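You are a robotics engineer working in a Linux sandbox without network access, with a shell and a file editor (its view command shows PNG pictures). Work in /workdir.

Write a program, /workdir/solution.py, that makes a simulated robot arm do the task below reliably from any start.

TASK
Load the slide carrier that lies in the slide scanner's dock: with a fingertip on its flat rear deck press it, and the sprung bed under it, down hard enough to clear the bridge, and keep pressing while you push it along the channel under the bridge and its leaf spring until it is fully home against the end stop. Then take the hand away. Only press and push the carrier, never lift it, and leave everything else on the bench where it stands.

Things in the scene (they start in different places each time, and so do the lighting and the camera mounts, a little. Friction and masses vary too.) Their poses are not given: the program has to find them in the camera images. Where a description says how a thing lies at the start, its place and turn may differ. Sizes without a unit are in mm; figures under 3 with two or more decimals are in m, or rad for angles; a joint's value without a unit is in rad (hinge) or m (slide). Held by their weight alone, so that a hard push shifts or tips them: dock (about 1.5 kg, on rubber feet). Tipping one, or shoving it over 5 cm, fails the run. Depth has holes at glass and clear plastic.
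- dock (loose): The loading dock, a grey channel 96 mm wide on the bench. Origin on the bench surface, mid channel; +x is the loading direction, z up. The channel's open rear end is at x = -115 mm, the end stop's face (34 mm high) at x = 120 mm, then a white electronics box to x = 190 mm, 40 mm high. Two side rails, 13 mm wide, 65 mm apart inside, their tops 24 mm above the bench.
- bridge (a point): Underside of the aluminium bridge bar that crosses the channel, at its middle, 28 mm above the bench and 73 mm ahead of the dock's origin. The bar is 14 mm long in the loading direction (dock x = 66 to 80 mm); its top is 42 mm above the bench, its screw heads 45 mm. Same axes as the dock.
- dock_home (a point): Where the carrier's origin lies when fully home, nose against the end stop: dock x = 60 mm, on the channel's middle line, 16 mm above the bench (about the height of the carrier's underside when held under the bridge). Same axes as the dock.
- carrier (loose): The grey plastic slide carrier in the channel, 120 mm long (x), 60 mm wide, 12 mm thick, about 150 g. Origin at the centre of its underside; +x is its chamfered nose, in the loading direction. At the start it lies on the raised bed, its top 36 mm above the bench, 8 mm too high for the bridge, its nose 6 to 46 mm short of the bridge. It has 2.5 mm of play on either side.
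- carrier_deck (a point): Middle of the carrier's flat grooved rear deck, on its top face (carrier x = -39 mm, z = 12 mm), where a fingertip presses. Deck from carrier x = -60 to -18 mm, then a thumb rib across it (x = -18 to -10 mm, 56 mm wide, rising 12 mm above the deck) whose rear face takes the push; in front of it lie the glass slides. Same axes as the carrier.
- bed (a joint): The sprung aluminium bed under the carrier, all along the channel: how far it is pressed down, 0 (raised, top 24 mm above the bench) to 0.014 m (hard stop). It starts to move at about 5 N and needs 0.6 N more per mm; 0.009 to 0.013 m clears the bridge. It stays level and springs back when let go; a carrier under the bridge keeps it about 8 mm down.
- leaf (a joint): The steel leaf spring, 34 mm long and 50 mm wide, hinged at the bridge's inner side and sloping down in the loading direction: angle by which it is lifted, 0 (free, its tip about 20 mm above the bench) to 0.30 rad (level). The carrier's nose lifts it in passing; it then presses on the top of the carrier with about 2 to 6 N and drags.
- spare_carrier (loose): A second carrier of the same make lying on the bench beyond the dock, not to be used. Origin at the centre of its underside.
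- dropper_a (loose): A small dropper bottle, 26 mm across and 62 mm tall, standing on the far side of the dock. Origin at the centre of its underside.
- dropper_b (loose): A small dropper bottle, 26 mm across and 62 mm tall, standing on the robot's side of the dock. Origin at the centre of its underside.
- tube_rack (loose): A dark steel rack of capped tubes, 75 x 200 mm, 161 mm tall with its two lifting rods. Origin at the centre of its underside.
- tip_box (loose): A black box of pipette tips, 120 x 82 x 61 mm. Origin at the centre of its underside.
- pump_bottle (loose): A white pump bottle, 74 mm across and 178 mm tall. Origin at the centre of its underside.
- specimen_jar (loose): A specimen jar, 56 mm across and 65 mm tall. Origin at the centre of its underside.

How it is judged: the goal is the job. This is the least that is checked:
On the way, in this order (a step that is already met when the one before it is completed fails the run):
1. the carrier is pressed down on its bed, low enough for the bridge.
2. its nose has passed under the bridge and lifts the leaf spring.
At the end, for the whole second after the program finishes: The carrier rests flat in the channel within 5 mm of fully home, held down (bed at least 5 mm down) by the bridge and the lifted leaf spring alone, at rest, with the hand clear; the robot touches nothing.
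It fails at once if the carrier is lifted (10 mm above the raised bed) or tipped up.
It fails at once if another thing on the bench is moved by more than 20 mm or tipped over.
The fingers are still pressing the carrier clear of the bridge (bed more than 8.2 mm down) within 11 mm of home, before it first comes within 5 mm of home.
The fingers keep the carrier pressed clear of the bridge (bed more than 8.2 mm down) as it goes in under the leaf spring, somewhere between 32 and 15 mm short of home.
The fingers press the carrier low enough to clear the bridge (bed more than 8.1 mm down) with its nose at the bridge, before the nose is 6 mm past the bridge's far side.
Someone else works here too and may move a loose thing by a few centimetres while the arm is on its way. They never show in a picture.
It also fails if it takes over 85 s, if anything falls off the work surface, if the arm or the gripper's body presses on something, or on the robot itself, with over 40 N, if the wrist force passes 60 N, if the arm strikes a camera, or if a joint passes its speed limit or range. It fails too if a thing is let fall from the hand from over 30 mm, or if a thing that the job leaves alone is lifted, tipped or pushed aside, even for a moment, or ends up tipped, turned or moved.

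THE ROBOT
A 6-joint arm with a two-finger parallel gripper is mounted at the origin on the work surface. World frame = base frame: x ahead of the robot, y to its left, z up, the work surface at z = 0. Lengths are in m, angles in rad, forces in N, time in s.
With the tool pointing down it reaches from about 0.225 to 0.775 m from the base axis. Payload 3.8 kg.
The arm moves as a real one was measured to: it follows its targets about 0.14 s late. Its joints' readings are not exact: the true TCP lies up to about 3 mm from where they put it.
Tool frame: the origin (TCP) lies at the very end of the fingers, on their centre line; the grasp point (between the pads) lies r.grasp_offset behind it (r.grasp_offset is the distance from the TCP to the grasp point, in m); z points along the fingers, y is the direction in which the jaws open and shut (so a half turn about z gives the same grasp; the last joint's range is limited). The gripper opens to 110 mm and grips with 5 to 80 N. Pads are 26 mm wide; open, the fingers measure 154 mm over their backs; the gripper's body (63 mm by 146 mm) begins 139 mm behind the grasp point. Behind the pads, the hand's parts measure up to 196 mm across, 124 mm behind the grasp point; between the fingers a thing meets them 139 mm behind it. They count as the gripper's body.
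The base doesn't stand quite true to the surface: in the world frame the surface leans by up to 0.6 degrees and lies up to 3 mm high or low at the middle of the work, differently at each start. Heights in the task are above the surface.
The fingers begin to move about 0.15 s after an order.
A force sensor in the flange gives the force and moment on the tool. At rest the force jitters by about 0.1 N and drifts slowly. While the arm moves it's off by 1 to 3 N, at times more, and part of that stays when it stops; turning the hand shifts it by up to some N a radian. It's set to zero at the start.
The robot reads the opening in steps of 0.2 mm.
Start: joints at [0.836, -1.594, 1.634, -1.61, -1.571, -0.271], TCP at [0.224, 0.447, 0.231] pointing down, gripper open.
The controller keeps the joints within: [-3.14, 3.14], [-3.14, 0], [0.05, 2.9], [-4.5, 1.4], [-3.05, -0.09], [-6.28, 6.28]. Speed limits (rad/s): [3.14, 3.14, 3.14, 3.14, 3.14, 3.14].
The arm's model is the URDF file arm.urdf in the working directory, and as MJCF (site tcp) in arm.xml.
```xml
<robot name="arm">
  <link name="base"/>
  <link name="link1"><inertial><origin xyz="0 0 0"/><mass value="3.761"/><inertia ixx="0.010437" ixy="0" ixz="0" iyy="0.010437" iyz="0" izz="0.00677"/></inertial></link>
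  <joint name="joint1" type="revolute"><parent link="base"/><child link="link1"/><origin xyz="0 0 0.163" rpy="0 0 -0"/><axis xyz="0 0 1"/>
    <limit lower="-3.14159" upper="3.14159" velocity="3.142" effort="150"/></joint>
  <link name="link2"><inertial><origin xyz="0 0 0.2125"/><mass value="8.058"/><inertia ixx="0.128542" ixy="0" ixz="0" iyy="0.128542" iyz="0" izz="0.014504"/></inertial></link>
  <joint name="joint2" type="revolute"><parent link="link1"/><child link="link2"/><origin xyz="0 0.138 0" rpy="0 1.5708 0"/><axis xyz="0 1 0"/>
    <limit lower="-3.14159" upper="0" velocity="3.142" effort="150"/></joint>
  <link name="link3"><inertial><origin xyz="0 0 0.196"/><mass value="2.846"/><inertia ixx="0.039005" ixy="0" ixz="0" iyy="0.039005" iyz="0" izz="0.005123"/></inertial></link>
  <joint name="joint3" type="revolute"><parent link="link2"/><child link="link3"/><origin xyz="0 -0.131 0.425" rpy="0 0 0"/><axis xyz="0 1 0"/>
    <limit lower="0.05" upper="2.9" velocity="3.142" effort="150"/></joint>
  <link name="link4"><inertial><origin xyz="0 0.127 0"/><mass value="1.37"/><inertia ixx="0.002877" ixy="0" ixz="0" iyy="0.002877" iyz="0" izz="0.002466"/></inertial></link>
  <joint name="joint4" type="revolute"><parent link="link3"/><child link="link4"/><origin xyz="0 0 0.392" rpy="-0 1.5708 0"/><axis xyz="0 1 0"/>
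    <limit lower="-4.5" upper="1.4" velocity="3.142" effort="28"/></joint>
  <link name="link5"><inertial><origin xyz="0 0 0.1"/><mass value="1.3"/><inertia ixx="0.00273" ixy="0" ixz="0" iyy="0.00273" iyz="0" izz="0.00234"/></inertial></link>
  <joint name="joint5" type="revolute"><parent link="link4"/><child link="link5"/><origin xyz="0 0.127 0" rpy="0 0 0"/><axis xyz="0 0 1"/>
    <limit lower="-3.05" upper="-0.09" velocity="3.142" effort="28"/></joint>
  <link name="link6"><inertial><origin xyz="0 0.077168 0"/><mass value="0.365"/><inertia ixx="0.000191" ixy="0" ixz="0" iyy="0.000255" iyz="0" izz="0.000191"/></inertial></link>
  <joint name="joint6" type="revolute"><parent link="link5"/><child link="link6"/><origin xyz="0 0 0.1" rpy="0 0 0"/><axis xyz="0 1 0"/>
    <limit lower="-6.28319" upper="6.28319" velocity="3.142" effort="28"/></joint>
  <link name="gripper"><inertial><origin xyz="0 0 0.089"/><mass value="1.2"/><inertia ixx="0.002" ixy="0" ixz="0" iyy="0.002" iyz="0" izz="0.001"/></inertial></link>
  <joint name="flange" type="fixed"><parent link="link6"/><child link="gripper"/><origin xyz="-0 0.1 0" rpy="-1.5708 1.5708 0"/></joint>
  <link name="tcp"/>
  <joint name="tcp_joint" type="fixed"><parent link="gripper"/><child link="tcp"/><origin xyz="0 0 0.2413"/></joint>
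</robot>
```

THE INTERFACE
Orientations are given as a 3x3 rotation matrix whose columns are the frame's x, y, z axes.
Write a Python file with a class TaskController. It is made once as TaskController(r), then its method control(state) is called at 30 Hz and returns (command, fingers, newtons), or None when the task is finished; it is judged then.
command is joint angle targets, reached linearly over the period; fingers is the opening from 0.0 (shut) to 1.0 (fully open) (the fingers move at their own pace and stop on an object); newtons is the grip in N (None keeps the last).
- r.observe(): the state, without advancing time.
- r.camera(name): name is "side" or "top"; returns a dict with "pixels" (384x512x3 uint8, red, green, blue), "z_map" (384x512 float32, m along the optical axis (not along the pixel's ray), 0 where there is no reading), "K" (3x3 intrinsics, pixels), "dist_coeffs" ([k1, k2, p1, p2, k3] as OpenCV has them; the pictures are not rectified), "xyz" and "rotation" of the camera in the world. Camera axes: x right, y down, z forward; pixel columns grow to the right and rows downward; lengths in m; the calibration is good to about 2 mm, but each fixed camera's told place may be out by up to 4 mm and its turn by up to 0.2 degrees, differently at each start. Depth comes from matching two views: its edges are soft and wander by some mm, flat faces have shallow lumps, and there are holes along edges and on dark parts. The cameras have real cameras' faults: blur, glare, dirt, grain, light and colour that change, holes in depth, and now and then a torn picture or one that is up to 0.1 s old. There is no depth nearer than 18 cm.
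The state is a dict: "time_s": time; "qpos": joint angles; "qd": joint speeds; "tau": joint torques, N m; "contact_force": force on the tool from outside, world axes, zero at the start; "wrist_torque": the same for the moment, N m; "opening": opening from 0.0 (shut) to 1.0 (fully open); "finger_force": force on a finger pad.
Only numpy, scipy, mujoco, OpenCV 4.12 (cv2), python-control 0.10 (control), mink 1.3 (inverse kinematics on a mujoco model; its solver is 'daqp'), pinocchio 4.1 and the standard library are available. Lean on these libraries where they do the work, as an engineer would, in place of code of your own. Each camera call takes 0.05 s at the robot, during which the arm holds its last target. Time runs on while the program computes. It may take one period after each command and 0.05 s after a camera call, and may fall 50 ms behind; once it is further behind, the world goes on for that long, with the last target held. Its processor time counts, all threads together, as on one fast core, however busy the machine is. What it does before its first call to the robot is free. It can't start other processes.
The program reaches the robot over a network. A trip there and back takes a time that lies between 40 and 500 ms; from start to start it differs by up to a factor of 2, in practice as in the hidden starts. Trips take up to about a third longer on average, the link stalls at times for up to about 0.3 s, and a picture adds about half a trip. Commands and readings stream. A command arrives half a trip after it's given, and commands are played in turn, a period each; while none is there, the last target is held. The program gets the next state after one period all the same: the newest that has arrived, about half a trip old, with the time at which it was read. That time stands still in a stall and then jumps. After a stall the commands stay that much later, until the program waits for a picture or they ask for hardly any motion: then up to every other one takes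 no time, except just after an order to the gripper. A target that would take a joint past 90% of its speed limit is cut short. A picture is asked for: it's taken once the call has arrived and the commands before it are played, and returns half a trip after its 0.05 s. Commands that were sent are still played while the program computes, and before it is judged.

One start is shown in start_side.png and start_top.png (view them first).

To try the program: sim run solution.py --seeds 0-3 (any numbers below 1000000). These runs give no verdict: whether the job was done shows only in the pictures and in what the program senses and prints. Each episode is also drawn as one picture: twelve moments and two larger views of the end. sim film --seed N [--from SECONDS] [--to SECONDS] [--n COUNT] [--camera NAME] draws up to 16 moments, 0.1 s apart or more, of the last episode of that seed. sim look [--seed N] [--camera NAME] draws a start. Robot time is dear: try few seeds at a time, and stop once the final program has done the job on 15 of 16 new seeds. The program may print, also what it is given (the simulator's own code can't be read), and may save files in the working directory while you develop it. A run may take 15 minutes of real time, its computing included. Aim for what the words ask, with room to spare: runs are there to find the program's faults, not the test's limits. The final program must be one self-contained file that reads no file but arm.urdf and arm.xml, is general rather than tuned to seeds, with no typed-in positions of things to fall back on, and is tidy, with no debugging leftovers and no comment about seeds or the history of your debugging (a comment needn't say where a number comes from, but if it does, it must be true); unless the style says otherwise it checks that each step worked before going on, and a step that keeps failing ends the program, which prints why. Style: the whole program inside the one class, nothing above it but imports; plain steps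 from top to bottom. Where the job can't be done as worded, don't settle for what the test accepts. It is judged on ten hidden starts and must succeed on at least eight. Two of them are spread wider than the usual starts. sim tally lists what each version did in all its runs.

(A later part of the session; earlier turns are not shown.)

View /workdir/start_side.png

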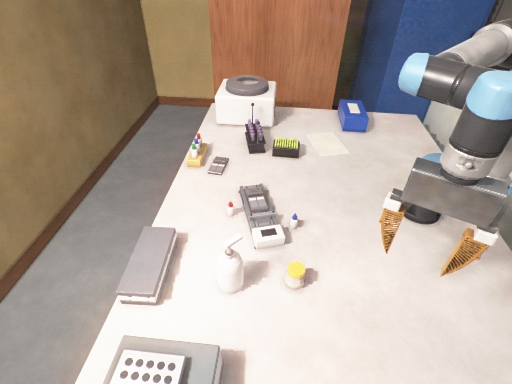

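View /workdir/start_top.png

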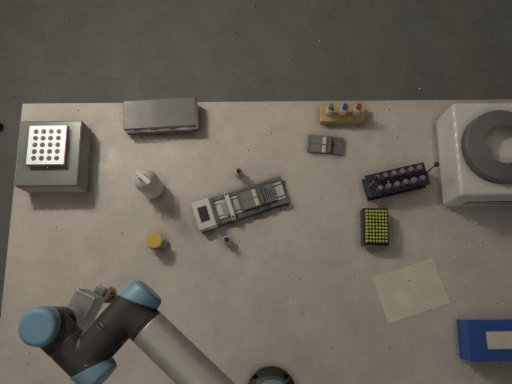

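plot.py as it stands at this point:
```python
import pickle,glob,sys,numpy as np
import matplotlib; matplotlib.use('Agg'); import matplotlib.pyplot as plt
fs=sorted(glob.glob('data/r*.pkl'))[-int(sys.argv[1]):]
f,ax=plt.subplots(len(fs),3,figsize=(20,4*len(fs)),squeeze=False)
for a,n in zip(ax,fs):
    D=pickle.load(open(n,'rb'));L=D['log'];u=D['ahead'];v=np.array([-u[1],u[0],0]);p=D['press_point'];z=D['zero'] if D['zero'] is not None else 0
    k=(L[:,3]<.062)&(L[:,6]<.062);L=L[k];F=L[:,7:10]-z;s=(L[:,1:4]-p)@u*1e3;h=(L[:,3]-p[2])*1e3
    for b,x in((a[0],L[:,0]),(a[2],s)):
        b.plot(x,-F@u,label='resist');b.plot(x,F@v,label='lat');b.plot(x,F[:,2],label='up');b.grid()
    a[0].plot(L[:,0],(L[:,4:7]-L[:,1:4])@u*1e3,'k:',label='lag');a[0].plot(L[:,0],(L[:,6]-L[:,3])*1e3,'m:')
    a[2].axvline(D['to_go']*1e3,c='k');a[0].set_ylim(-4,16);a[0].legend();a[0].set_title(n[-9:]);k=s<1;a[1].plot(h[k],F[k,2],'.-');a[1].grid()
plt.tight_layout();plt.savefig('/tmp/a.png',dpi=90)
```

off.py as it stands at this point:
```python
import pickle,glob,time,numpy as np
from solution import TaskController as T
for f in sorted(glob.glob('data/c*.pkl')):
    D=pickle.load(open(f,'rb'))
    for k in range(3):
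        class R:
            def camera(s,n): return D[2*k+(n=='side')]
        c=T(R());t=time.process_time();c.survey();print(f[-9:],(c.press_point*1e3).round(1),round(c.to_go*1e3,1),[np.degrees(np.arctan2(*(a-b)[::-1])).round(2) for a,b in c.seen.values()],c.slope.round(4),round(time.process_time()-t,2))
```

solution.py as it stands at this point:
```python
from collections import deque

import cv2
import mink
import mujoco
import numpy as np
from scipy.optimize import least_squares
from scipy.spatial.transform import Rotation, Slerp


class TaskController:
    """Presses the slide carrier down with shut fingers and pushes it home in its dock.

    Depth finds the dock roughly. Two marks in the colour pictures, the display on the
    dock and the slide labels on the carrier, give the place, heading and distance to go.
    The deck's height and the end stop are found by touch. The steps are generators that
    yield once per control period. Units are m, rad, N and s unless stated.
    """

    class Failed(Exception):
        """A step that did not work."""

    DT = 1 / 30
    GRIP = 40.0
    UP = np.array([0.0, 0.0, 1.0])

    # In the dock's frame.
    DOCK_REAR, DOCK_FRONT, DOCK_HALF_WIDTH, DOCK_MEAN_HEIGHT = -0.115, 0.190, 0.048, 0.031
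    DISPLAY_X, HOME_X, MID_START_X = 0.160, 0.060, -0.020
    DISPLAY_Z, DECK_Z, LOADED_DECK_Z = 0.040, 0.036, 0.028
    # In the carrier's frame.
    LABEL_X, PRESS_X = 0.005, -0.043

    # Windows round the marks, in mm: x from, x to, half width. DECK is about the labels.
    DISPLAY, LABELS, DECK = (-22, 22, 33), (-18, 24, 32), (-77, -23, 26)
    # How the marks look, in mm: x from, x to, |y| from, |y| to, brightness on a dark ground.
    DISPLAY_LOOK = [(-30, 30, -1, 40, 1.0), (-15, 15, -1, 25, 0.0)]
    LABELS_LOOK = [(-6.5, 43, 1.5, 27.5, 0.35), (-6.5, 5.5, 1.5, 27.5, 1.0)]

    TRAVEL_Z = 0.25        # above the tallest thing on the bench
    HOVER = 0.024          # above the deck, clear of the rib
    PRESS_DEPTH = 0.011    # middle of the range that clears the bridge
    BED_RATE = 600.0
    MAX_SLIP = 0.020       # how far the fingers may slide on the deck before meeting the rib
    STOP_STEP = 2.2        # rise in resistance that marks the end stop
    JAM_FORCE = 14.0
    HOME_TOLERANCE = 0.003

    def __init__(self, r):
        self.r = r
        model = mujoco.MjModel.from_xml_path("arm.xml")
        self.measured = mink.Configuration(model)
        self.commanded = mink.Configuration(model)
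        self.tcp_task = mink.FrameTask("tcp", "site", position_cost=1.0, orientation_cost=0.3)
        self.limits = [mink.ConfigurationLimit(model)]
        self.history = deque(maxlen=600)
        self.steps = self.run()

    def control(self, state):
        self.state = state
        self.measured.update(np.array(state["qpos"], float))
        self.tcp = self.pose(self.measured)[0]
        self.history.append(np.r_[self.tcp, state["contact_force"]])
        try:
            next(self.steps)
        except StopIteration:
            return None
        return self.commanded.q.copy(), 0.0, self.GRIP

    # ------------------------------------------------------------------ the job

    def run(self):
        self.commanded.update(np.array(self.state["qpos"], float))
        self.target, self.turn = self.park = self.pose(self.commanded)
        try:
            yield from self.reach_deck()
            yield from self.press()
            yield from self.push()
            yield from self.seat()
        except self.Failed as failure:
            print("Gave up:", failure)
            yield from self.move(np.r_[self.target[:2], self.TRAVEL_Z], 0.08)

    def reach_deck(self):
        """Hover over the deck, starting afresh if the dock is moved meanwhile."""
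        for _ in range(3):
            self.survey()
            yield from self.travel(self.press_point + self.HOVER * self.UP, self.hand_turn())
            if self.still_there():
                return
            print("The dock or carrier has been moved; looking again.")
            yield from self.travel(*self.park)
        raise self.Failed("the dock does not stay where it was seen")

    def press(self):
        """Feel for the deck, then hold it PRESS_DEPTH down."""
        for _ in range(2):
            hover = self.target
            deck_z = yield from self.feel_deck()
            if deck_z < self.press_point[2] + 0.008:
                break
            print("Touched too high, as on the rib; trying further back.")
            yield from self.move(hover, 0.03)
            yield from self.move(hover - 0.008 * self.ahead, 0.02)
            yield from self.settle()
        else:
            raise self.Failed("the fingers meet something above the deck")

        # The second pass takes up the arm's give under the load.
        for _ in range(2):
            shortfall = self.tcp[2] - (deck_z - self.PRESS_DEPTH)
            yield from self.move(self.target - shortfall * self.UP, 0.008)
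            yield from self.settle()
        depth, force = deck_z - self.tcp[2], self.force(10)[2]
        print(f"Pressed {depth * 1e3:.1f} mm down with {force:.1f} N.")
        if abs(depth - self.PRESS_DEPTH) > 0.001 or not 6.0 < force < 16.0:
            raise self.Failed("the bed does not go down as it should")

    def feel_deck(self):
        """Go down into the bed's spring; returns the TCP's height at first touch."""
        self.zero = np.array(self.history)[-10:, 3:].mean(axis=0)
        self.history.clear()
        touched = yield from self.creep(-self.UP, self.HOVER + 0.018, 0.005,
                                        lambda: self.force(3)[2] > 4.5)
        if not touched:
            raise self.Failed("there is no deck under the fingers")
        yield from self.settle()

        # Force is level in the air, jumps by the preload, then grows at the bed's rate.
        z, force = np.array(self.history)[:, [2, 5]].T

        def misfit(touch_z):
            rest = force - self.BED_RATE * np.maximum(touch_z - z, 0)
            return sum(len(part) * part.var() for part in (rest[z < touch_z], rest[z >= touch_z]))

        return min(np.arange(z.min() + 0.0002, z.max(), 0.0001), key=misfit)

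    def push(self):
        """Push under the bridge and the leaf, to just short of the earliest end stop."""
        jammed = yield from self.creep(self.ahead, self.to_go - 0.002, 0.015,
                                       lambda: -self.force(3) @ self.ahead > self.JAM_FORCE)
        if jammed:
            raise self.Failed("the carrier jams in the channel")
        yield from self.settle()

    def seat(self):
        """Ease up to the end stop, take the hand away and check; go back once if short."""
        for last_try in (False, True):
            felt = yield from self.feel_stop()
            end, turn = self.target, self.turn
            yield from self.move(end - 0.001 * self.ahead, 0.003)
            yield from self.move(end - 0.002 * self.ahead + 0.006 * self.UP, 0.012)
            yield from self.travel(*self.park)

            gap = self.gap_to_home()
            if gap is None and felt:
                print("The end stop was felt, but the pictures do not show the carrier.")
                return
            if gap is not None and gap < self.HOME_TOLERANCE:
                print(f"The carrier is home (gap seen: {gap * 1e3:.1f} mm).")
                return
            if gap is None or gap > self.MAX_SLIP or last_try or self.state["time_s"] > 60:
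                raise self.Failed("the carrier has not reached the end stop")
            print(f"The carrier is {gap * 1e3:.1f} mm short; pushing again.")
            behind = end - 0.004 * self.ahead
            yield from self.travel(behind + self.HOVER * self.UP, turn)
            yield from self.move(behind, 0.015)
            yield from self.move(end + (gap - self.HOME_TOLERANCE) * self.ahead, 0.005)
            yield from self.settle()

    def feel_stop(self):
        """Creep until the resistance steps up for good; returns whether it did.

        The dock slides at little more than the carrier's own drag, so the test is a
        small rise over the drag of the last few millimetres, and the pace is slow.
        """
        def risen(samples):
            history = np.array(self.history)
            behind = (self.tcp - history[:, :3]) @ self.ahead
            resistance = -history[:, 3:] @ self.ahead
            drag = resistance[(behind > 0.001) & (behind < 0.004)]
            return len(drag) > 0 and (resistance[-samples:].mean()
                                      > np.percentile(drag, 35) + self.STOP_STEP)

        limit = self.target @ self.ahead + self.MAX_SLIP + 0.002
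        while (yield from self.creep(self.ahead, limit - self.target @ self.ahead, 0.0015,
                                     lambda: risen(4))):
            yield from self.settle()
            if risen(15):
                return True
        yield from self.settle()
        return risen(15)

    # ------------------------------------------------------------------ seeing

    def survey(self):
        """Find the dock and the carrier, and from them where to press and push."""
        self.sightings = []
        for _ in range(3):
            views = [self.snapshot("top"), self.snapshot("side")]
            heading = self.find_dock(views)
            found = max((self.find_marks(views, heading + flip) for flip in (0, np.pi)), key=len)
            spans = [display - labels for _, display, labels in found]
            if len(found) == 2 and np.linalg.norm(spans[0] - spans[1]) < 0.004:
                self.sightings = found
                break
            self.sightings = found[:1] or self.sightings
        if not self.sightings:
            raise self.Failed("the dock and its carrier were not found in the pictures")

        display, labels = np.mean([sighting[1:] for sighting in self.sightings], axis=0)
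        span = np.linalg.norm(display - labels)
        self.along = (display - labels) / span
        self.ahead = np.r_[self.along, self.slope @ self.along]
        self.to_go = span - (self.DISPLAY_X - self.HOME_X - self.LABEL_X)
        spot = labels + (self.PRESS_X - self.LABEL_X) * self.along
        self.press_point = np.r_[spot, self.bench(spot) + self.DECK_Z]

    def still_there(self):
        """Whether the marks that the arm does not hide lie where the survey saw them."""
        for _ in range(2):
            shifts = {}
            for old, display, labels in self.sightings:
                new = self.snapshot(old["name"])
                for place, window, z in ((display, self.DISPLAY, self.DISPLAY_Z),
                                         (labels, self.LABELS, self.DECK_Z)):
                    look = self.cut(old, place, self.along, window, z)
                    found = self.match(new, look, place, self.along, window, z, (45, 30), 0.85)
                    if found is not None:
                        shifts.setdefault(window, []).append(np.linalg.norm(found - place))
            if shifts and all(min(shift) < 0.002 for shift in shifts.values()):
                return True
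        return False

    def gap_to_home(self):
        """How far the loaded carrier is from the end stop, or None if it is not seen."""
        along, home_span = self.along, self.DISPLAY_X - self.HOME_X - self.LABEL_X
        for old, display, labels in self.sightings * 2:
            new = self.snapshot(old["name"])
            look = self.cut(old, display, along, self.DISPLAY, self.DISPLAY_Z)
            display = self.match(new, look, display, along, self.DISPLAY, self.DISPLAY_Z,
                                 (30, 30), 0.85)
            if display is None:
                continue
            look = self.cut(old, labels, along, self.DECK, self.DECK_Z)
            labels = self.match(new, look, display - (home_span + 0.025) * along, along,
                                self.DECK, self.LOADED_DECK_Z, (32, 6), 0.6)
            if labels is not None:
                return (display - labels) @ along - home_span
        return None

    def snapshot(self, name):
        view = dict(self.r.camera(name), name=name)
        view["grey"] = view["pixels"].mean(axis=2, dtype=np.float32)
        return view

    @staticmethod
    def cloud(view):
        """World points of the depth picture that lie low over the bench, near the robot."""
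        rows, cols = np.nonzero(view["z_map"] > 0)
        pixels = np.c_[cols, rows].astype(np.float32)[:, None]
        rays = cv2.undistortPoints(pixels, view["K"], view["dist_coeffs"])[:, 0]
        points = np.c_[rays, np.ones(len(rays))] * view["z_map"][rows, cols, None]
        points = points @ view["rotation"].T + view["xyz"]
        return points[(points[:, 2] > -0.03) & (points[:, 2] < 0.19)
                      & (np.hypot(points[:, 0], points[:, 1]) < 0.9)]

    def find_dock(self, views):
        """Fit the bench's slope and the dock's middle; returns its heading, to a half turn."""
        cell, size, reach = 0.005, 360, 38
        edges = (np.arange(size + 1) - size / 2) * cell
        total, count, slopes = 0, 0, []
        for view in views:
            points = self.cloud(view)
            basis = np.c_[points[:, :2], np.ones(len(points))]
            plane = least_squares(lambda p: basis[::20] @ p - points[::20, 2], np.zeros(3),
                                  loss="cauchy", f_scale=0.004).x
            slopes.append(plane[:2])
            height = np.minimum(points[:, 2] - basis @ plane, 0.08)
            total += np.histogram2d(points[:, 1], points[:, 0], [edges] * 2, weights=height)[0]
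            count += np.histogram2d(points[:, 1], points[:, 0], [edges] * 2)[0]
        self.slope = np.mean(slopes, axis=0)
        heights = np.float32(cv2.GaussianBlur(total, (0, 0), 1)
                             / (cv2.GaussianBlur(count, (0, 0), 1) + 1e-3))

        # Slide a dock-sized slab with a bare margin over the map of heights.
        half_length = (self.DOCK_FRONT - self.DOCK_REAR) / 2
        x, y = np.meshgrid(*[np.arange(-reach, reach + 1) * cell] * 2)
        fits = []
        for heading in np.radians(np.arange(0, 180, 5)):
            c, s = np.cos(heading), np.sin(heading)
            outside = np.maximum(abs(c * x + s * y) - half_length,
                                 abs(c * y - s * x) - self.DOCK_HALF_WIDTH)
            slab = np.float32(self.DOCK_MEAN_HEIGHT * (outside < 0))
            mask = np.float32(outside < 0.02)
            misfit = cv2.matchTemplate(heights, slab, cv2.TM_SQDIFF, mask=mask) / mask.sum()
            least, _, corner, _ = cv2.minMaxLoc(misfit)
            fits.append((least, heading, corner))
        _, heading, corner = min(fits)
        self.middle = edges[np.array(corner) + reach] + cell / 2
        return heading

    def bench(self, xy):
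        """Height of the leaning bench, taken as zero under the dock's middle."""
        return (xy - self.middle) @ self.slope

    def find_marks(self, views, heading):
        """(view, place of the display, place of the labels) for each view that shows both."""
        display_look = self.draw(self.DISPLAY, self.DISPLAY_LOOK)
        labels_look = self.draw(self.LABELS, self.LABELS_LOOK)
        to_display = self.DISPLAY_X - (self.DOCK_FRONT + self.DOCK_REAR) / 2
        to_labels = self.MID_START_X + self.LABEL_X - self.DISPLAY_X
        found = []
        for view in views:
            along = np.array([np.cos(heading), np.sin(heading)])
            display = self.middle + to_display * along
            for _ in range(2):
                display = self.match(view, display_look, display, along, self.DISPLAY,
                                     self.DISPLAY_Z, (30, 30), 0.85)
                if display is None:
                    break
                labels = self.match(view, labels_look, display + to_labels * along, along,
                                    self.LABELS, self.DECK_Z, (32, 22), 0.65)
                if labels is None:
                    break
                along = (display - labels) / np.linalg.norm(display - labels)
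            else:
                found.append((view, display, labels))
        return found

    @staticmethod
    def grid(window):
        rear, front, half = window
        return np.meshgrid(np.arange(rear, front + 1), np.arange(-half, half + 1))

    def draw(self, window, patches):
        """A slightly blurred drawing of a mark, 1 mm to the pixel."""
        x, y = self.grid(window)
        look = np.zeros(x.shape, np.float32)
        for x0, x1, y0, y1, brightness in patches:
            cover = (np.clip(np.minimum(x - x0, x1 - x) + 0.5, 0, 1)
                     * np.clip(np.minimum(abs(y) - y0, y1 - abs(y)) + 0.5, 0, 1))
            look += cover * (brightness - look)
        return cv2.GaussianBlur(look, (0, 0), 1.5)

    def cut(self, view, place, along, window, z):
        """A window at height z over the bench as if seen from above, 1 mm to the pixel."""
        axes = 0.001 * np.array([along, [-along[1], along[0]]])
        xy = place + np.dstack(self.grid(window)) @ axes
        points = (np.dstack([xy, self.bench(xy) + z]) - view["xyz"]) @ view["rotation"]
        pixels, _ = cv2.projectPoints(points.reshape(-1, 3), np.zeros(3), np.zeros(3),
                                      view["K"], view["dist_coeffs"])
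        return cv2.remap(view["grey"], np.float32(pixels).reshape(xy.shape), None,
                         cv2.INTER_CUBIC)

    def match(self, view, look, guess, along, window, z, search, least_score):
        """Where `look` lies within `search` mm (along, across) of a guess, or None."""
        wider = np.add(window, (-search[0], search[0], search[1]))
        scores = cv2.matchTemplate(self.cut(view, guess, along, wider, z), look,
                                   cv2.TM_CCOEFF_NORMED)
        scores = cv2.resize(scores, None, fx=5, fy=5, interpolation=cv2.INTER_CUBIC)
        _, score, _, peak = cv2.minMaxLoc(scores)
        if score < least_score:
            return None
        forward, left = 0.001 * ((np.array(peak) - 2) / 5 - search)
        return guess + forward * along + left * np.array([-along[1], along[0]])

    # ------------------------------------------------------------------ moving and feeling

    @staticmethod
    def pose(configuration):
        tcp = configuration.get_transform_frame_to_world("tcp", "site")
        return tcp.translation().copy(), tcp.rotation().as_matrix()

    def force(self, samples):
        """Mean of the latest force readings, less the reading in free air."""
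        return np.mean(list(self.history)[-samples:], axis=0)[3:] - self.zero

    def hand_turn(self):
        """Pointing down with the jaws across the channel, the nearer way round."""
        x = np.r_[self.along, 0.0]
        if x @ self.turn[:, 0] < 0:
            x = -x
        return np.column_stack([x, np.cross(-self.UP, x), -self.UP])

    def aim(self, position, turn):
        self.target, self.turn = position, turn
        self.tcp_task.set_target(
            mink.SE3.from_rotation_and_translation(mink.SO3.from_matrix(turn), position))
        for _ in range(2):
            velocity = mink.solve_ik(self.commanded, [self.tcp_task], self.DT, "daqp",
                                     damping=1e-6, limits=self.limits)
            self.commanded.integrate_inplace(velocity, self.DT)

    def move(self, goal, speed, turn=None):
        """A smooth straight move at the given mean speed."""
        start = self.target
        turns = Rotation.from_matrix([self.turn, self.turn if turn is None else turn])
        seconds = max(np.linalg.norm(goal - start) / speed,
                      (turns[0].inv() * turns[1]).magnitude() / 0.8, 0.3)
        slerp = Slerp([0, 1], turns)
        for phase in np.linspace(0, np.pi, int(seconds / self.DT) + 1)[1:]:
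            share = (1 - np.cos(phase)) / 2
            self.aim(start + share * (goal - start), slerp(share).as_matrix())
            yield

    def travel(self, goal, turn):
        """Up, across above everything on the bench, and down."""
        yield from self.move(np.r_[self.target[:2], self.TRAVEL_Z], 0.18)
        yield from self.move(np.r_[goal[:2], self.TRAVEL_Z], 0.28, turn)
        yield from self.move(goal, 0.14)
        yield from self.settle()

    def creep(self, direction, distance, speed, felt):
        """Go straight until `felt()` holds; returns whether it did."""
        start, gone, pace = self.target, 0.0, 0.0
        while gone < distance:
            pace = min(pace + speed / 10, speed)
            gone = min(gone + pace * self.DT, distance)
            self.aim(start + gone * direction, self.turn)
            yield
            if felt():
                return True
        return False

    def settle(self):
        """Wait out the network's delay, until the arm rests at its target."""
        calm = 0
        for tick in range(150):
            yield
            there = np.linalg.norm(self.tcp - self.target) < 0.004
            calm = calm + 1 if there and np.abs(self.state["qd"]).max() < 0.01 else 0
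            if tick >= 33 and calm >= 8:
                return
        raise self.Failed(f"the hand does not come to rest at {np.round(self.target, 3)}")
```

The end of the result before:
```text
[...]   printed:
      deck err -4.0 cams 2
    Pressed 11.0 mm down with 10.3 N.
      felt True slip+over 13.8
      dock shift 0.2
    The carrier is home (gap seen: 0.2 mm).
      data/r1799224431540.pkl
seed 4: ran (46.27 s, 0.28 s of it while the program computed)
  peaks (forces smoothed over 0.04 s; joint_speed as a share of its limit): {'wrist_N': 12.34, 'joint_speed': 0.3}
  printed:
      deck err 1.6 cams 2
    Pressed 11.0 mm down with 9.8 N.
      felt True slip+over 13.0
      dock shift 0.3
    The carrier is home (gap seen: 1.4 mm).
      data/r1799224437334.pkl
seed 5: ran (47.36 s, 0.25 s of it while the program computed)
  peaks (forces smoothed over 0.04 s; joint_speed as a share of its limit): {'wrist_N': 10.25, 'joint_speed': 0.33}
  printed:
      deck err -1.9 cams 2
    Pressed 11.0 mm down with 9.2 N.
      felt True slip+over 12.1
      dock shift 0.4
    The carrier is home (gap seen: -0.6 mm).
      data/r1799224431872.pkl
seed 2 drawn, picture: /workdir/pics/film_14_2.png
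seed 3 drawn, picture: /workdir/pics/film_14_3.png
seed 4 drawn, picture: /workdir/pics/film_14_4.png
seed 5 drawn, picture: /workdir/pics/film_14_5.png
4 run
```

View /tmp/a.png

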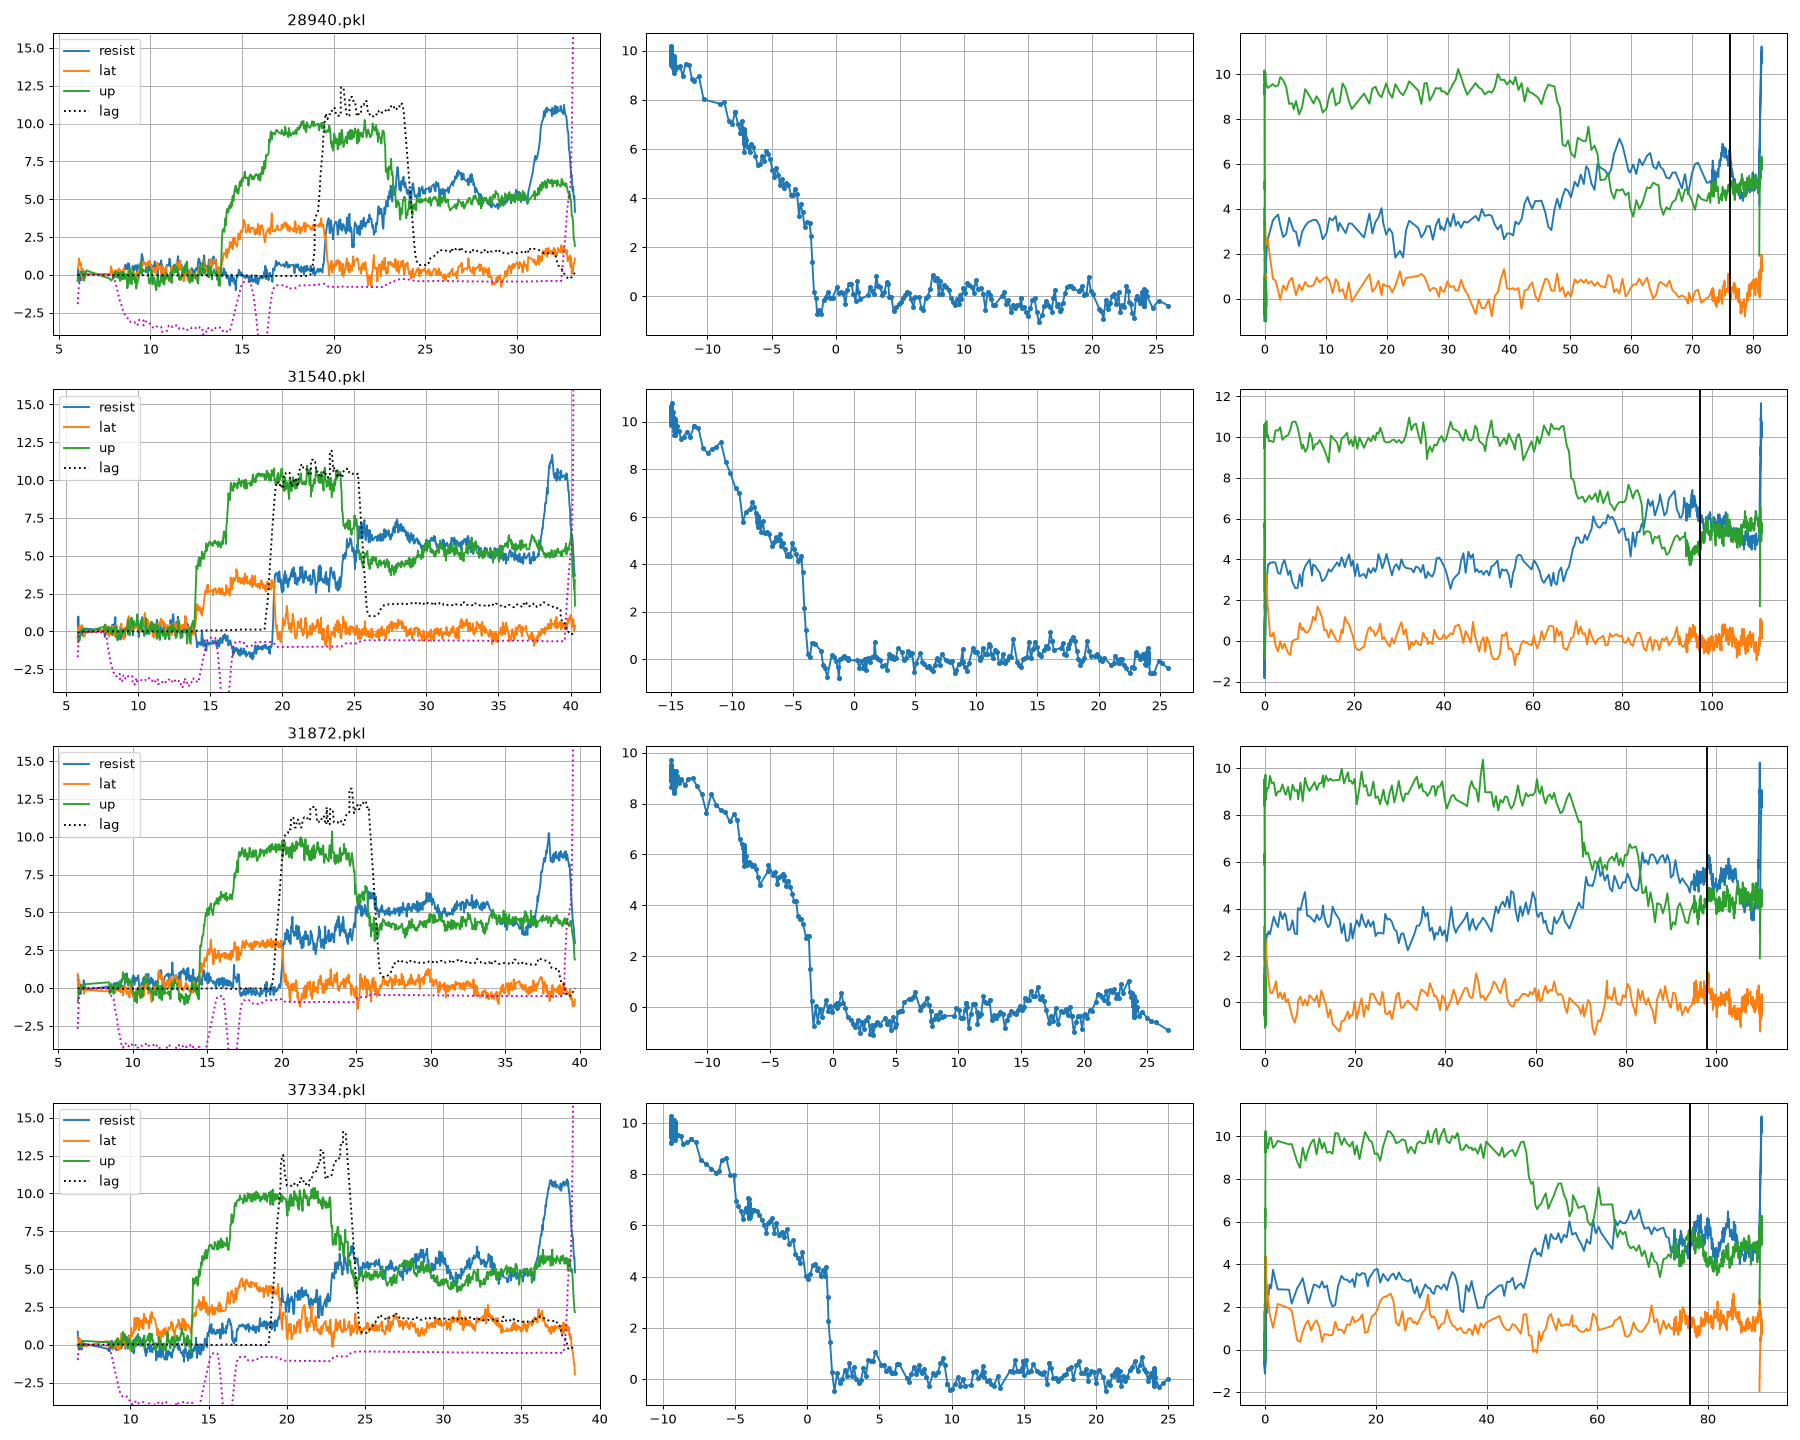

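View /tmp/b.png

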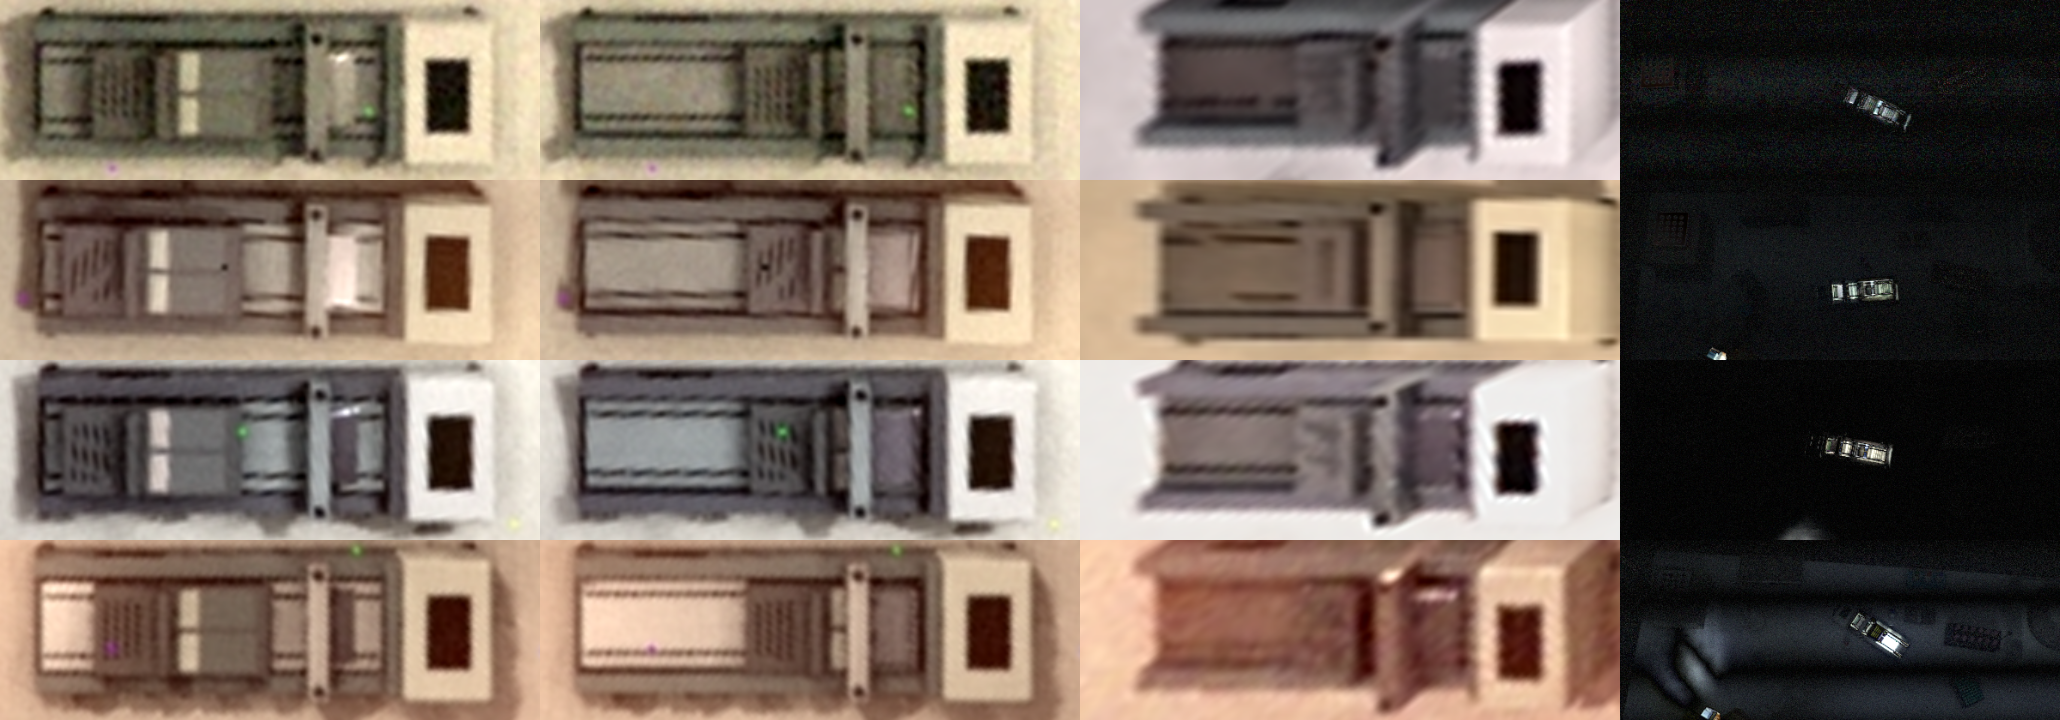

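```bash
cd /workdir; python3 - <<'E'
s=open('solution.py').read()
s=s.replace("MAX_SLIP = 0.020 ","MAX_SLIP = 0.023 ")
s=s.replace("""        for _ in range(2):
            hover = self.target""","""        for highest in (0.006, 0.010):
            hover = self.target""").replace("self.press_point[2] + 0.008:","self.press_point[2] + highest:")
s=s.replace('self.state["time_s"] > 60','self.state["time_s"] > self.LATEST_RETRY')
s=s.replace("""            if gap is None or gap > self.MAX_SLIP or last_try or self.state["time_s"] > self.LATEST_RETRY:
""","""            late = self.state["time_s"] > self.LATEST_RETRY
            if gap is None or gap > self.MAX_SLIP or last_try or late:
""")
s=s.replace("    HOME_TOLERANCE = 0.003\n","    HOME_TOLERANCE = 0.003\n    LATEST_RETRY = 60.0\n")
open('solution.py','w').write(s)
E
./mkdev.sh; cat dev.py - > inj.py <<'E'
_B2=TaskController
class TaskController(_B2):
    n=0
    def survey(s):
        super().survey(); s.press_point=s.press_point+.016*s.ahead; s.to_go-=.002
    def feel_stop(s):
        s.n+=1
        if s.n==1:
            yield from s.move(s.target,1); return True
        return (yield from super().feel_stop())
    def push(s):
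        s.to_go-=.006
        yield from super().push()
E
sim run inj.py --seeds 3; python3 plot.py 1
```

View /tmp/a.png

```text
seed 3: ran (54.34 s, 0.28 s of it while the program computed)
  peaks (forces smoothed over 0.04 s; joint_speed as a share of its limit): {'wrist_N': 11.35, 'joint_speed': 0.44}
  printed:
      deck err -3.9 cams 2
    Pressed 11.0 mm down with 10.1 N.
      dock shift 0.0
    The carrier is 8.6 mm short; pushing again.
      felt True slip+over 5.8
      dock shift 0.4
    The carrier is home (gap seen: 0.4 mm).
      data/r1799224504890.pkl
seed 3 drawn, picture: /workdir/pics/film_15_3.png
1 run
```

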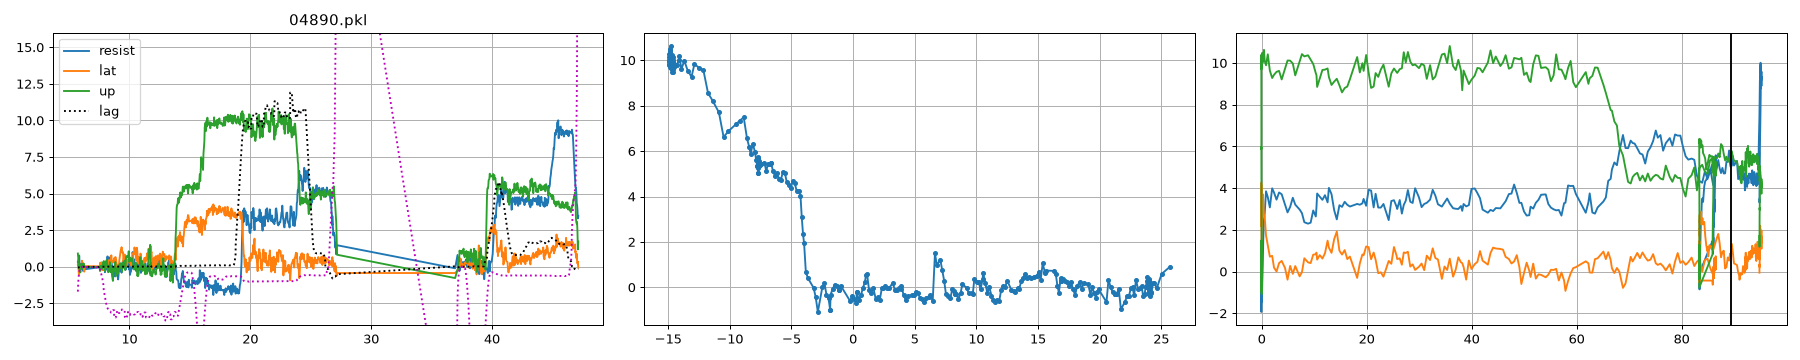

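```bash
cd /workdir; cat dev.py - > inj.py <<'E'
_B2=TaskController
class TaskController(_B2):
    n=0
    def survey(s):
        super().survey(); s.n+=1; s.press_point=s.press_point+.011*s.ahead
        if s.n==1:
            for v,a,b in s.sightings: v['grey']=np.roll(v['grey'],(5,7),(0,1))
E
sim run inj.py --seeds 2; python3 plot.py 1
```

View /tmp/a.png

```text
seed 2: ran (60.28 s, 0.5 s of it while the program computed)
  peaks (forces smoothed over 0.04 s; joint_speed as a share of its limit): {'wrist_N': 12.16, 'joint_speed': 0.32}
  printed:
    The dock or carrier has been moved; looking again.
      deck err 10.0 cams 2
    Touched too high, as on the rib; trying further back.
      deck err -1.8 cams 2
    Pressed 11.0 mm down with 10.1 N.
      felt True slip+over -5.4
      dock shift 0.4
    The carrier is home (gap seen: 0.6 mm).
      data/r1799224562646.pkl
seed 2 drawn, picture: /workdir/pics/film_16_2.png
1 run
```

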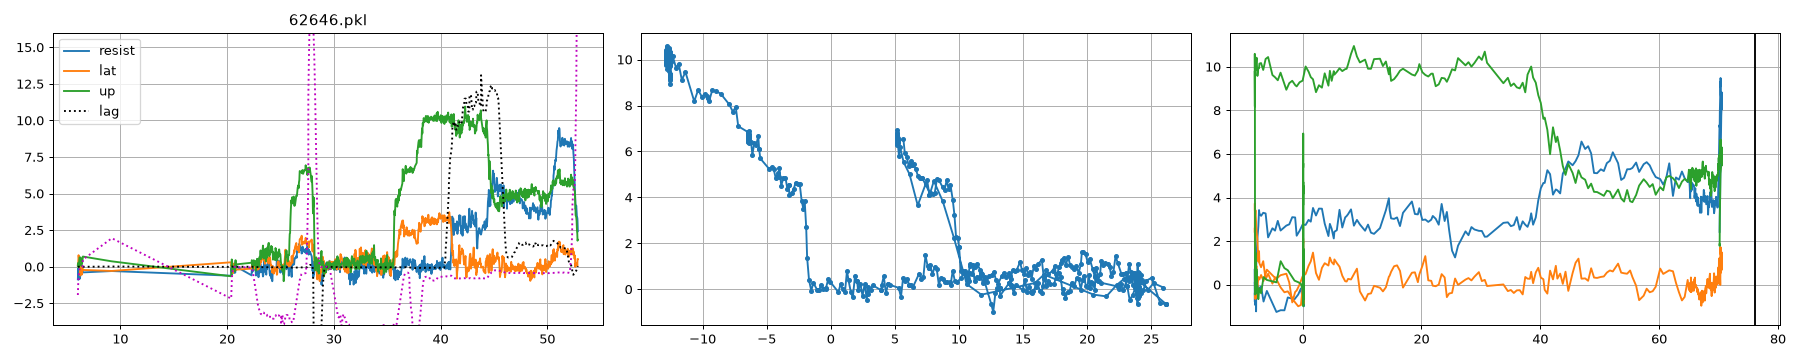

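```bash
cd /workdir; python3 - <<'E'
s=open('solution.py').read()
s=s.replace("0.005, 360, 38","0.005, 420, 38").replace("points[:, 1]) < 0.9)","points[:, 1]) < 0.95)")
s=s.replace("""        for old, display, labels in self.sightings * 2:
            new = self.snapshot(old["name"])
            look = self.cut(old, display, along, self.DISPLAY, self.DISPLAY_Z)
            display = self.match(new, look, display, along, self.DISPLAY, self.DISPLAY_Z,
                                 (30, 30), 0.85)""","""        for old, old_display, old_labels in self.sightings * 2:
            new = self.snapshot(old["name"])
            look = self.cut(old, old_display, along, self.DISPLAY, self.DISPLAY_Z)
            display = self.match(new, look, old_display, along, self.DISPLAY, self.DISPLAY_Z,
                                 (30, 30), 0.85)""")
s=s.replace("look = self.cut(old, labels, along, self.DECK,","look = self.cut(old, old_labels, along, self.DECK,")
s=s.replace("""            if labels is not None:
                return (display""","""            if labels is not None:
                print(f"The dock has shifted {np.linalg.norm(display - old_display) * 1e3:.1f} mm.")
                return (display""")
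open('solution.py','w').write(s)
E
sed -i 's/for a,b in c.seen.values()/for _,a,b in c.sightings/; s/range(3)/range(1)/' off.py; OMP_NUM_THREADS=1 python3 off.py; md5sum solution.py; sim run solution.py --seeds 100-107
```

```text
96365.pkl [573.3 -94.4  36.2] 97.4 [np.float64(96.5), np.float64(96.25)] [ 0.0102 -0.0003] 0.37
96821.pkl [ 562.4 -133.1   35.1] 76.1 [np.float64(61.07), np.float64(61.21)] [0.0065 0.0073] 0.37
97749.pkl [676.7  38.4  35.3] 87.0 [np.float64(122.46), np.float64(122.2)] [-0.0105  0.0005] 0.36
97939.pkl [493.3 -69.9  35.5] 68.4 [np.float64(55.0), np.float64(55.28)] [-0.0009  0.0067] 0.37
02953.pkl [626.6 -96.1  35. ] 98.0 [np.float64(74.7), np.float64(74.82)] [0.0005 0.0091] 0.38
03005.pkl [ 619.9 -134.1   36.5] 76.7 [np.float64(60.0), np.float64(60.0)] [-0.0068 -0.002 ] 0.38
03958.pkl [543.2  74.4  35. ] 89.4 [np.float64(70.87), np.float64(70.68)] [0.0064 0.007 ] 0.36
04207.pkl [445.2   2.9  36.1] 62.1 [np.float64(81.02), np.float64(80.73)] [-0.0049 -0.0008] 0.35
8c07db567fedd77dfedc036208a54beb  solution.py
seed 100: ran (42.99 s, 0.32 s of it while the program computed)
  peaks (forces smoothed over 0.04 s; joint_speed as a share of its limit): {'wrist_N': 12.81, 'joint_speed': 0.3}
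  printed:
    Pressed 11.0 mm down with 11.6 N.
    The dock has shifted 0.4 mm.
    The carrier is home (gap seen: 1.0 mm).
seed 101: ran (46.33 s, 0.33 s of it while the program computed)
  peaks (forces smoothed over 0.04 s; joint_speed as a share of its limit): {'wrist_N': 11.16, 'joint_speed': 0.49}
  printed:
    Pressed 11.0 mm down with 10.8 N.
    The dock has shifted 0.4 mm.
    The carrier is home (gap seen: 1.2 mm).
seed 102: ran (45.52 s, 0.33 s of it while the program computed)
  peaks (forces smoothed over 0.04 s; joint_speed as a share of its limit): {'wrist_N': 9.84, 'joint_speed': 0.44}
  printed:
    Pressed 11.0 mm down with 10.1 N.
    The dock has shifted 0.6 mm.
    The carrier is home (gap seen: 0.6 mm).
seed 103: ran (42.21 s, 0.35 s of it while the program computed)
  peaks (forces smoothed over 0.04 s; joint_speed as a share of its limit): {'wrist_N': 10.64, 'joint_speed': 0.47}
  printed:
    Pressed 11.0 mm down with 10.9 N.
    The dock has shifted 0.4 mm.
    The carrier is home (gap seen: 0.2 mm).
seed 104: ran (49.2 s, 0.63 s of it while the program computed)
  peaks (forces smoothed over 0.04 s; joint_speed as a share of its limit): {'wrist_N': 13.34, 'joint_speed': 0.34}
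  printed:
    Pressed 11.0 mm down with 9.5 N.
    The dock has shifted 0.4 mm.
    The carrier is home (gap seen: 0.6 mm).
seed 105: ran (42.98 s, 0.94 s of it while the program computed)
  peaks (forces smoothed over 0.04 s; joint_speed as a share of its limit): {'wrist_N': 12.22, 'joint_speed': 0.39}
  printed:
    Pressed 11.0 mm down with 9.3 N.
    The dock has shifted 0.4 mm.
    The carrier is home (gap seen: 1.2 mm).
seed 106: ran (45.36 s, 0.36 s of it while the program computed)
  peaks (forces smoothed over 0.04 s; joint_speed as a share of its limit): {'wrist_N': 9.83, 'joint_speed': 0.37}
  printed:
    Pressed 11.0 mm down with 9.4 N.
    The dock has shifted 0.4 mm.
    The carrier is home (gap seen: 0.4 mm).
seed 107: ran (46.53 s, 0.34 s of it while the program computed)
  peaks (forces smoothed over 0.04 s; joint_speed as a share of its limit): {'wrist_N': 9.73, 'joint_speed': 0.51}
  printed:
    Pressed 11.0 mm down with 8.4 N.
    The dock has shifted 0.6 mm.
    The carrier is home (gap seen: 0.6 mm).
seed 100 drawn, picture: /workdir/pics/film_24_100.png
seed 101 drawn, picture: /workdir/pics/film_24_101.png
seed 102 drawn, picture: /workdir/pics/film_24_102.png
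seed 103 drawn, picture: /workdir/pics/film_24_103.png
seed 104 drawn, picture: /workdir/pics/film_24_104.png
seed 105 drawn, picture: /workdir/pics/film_24_105.png
seed 106 drawn, picture: /workdir/pics/film_24_106.png
seed 107 drawn, picture: /workdir/pics/film_24_107.png
8 run
```

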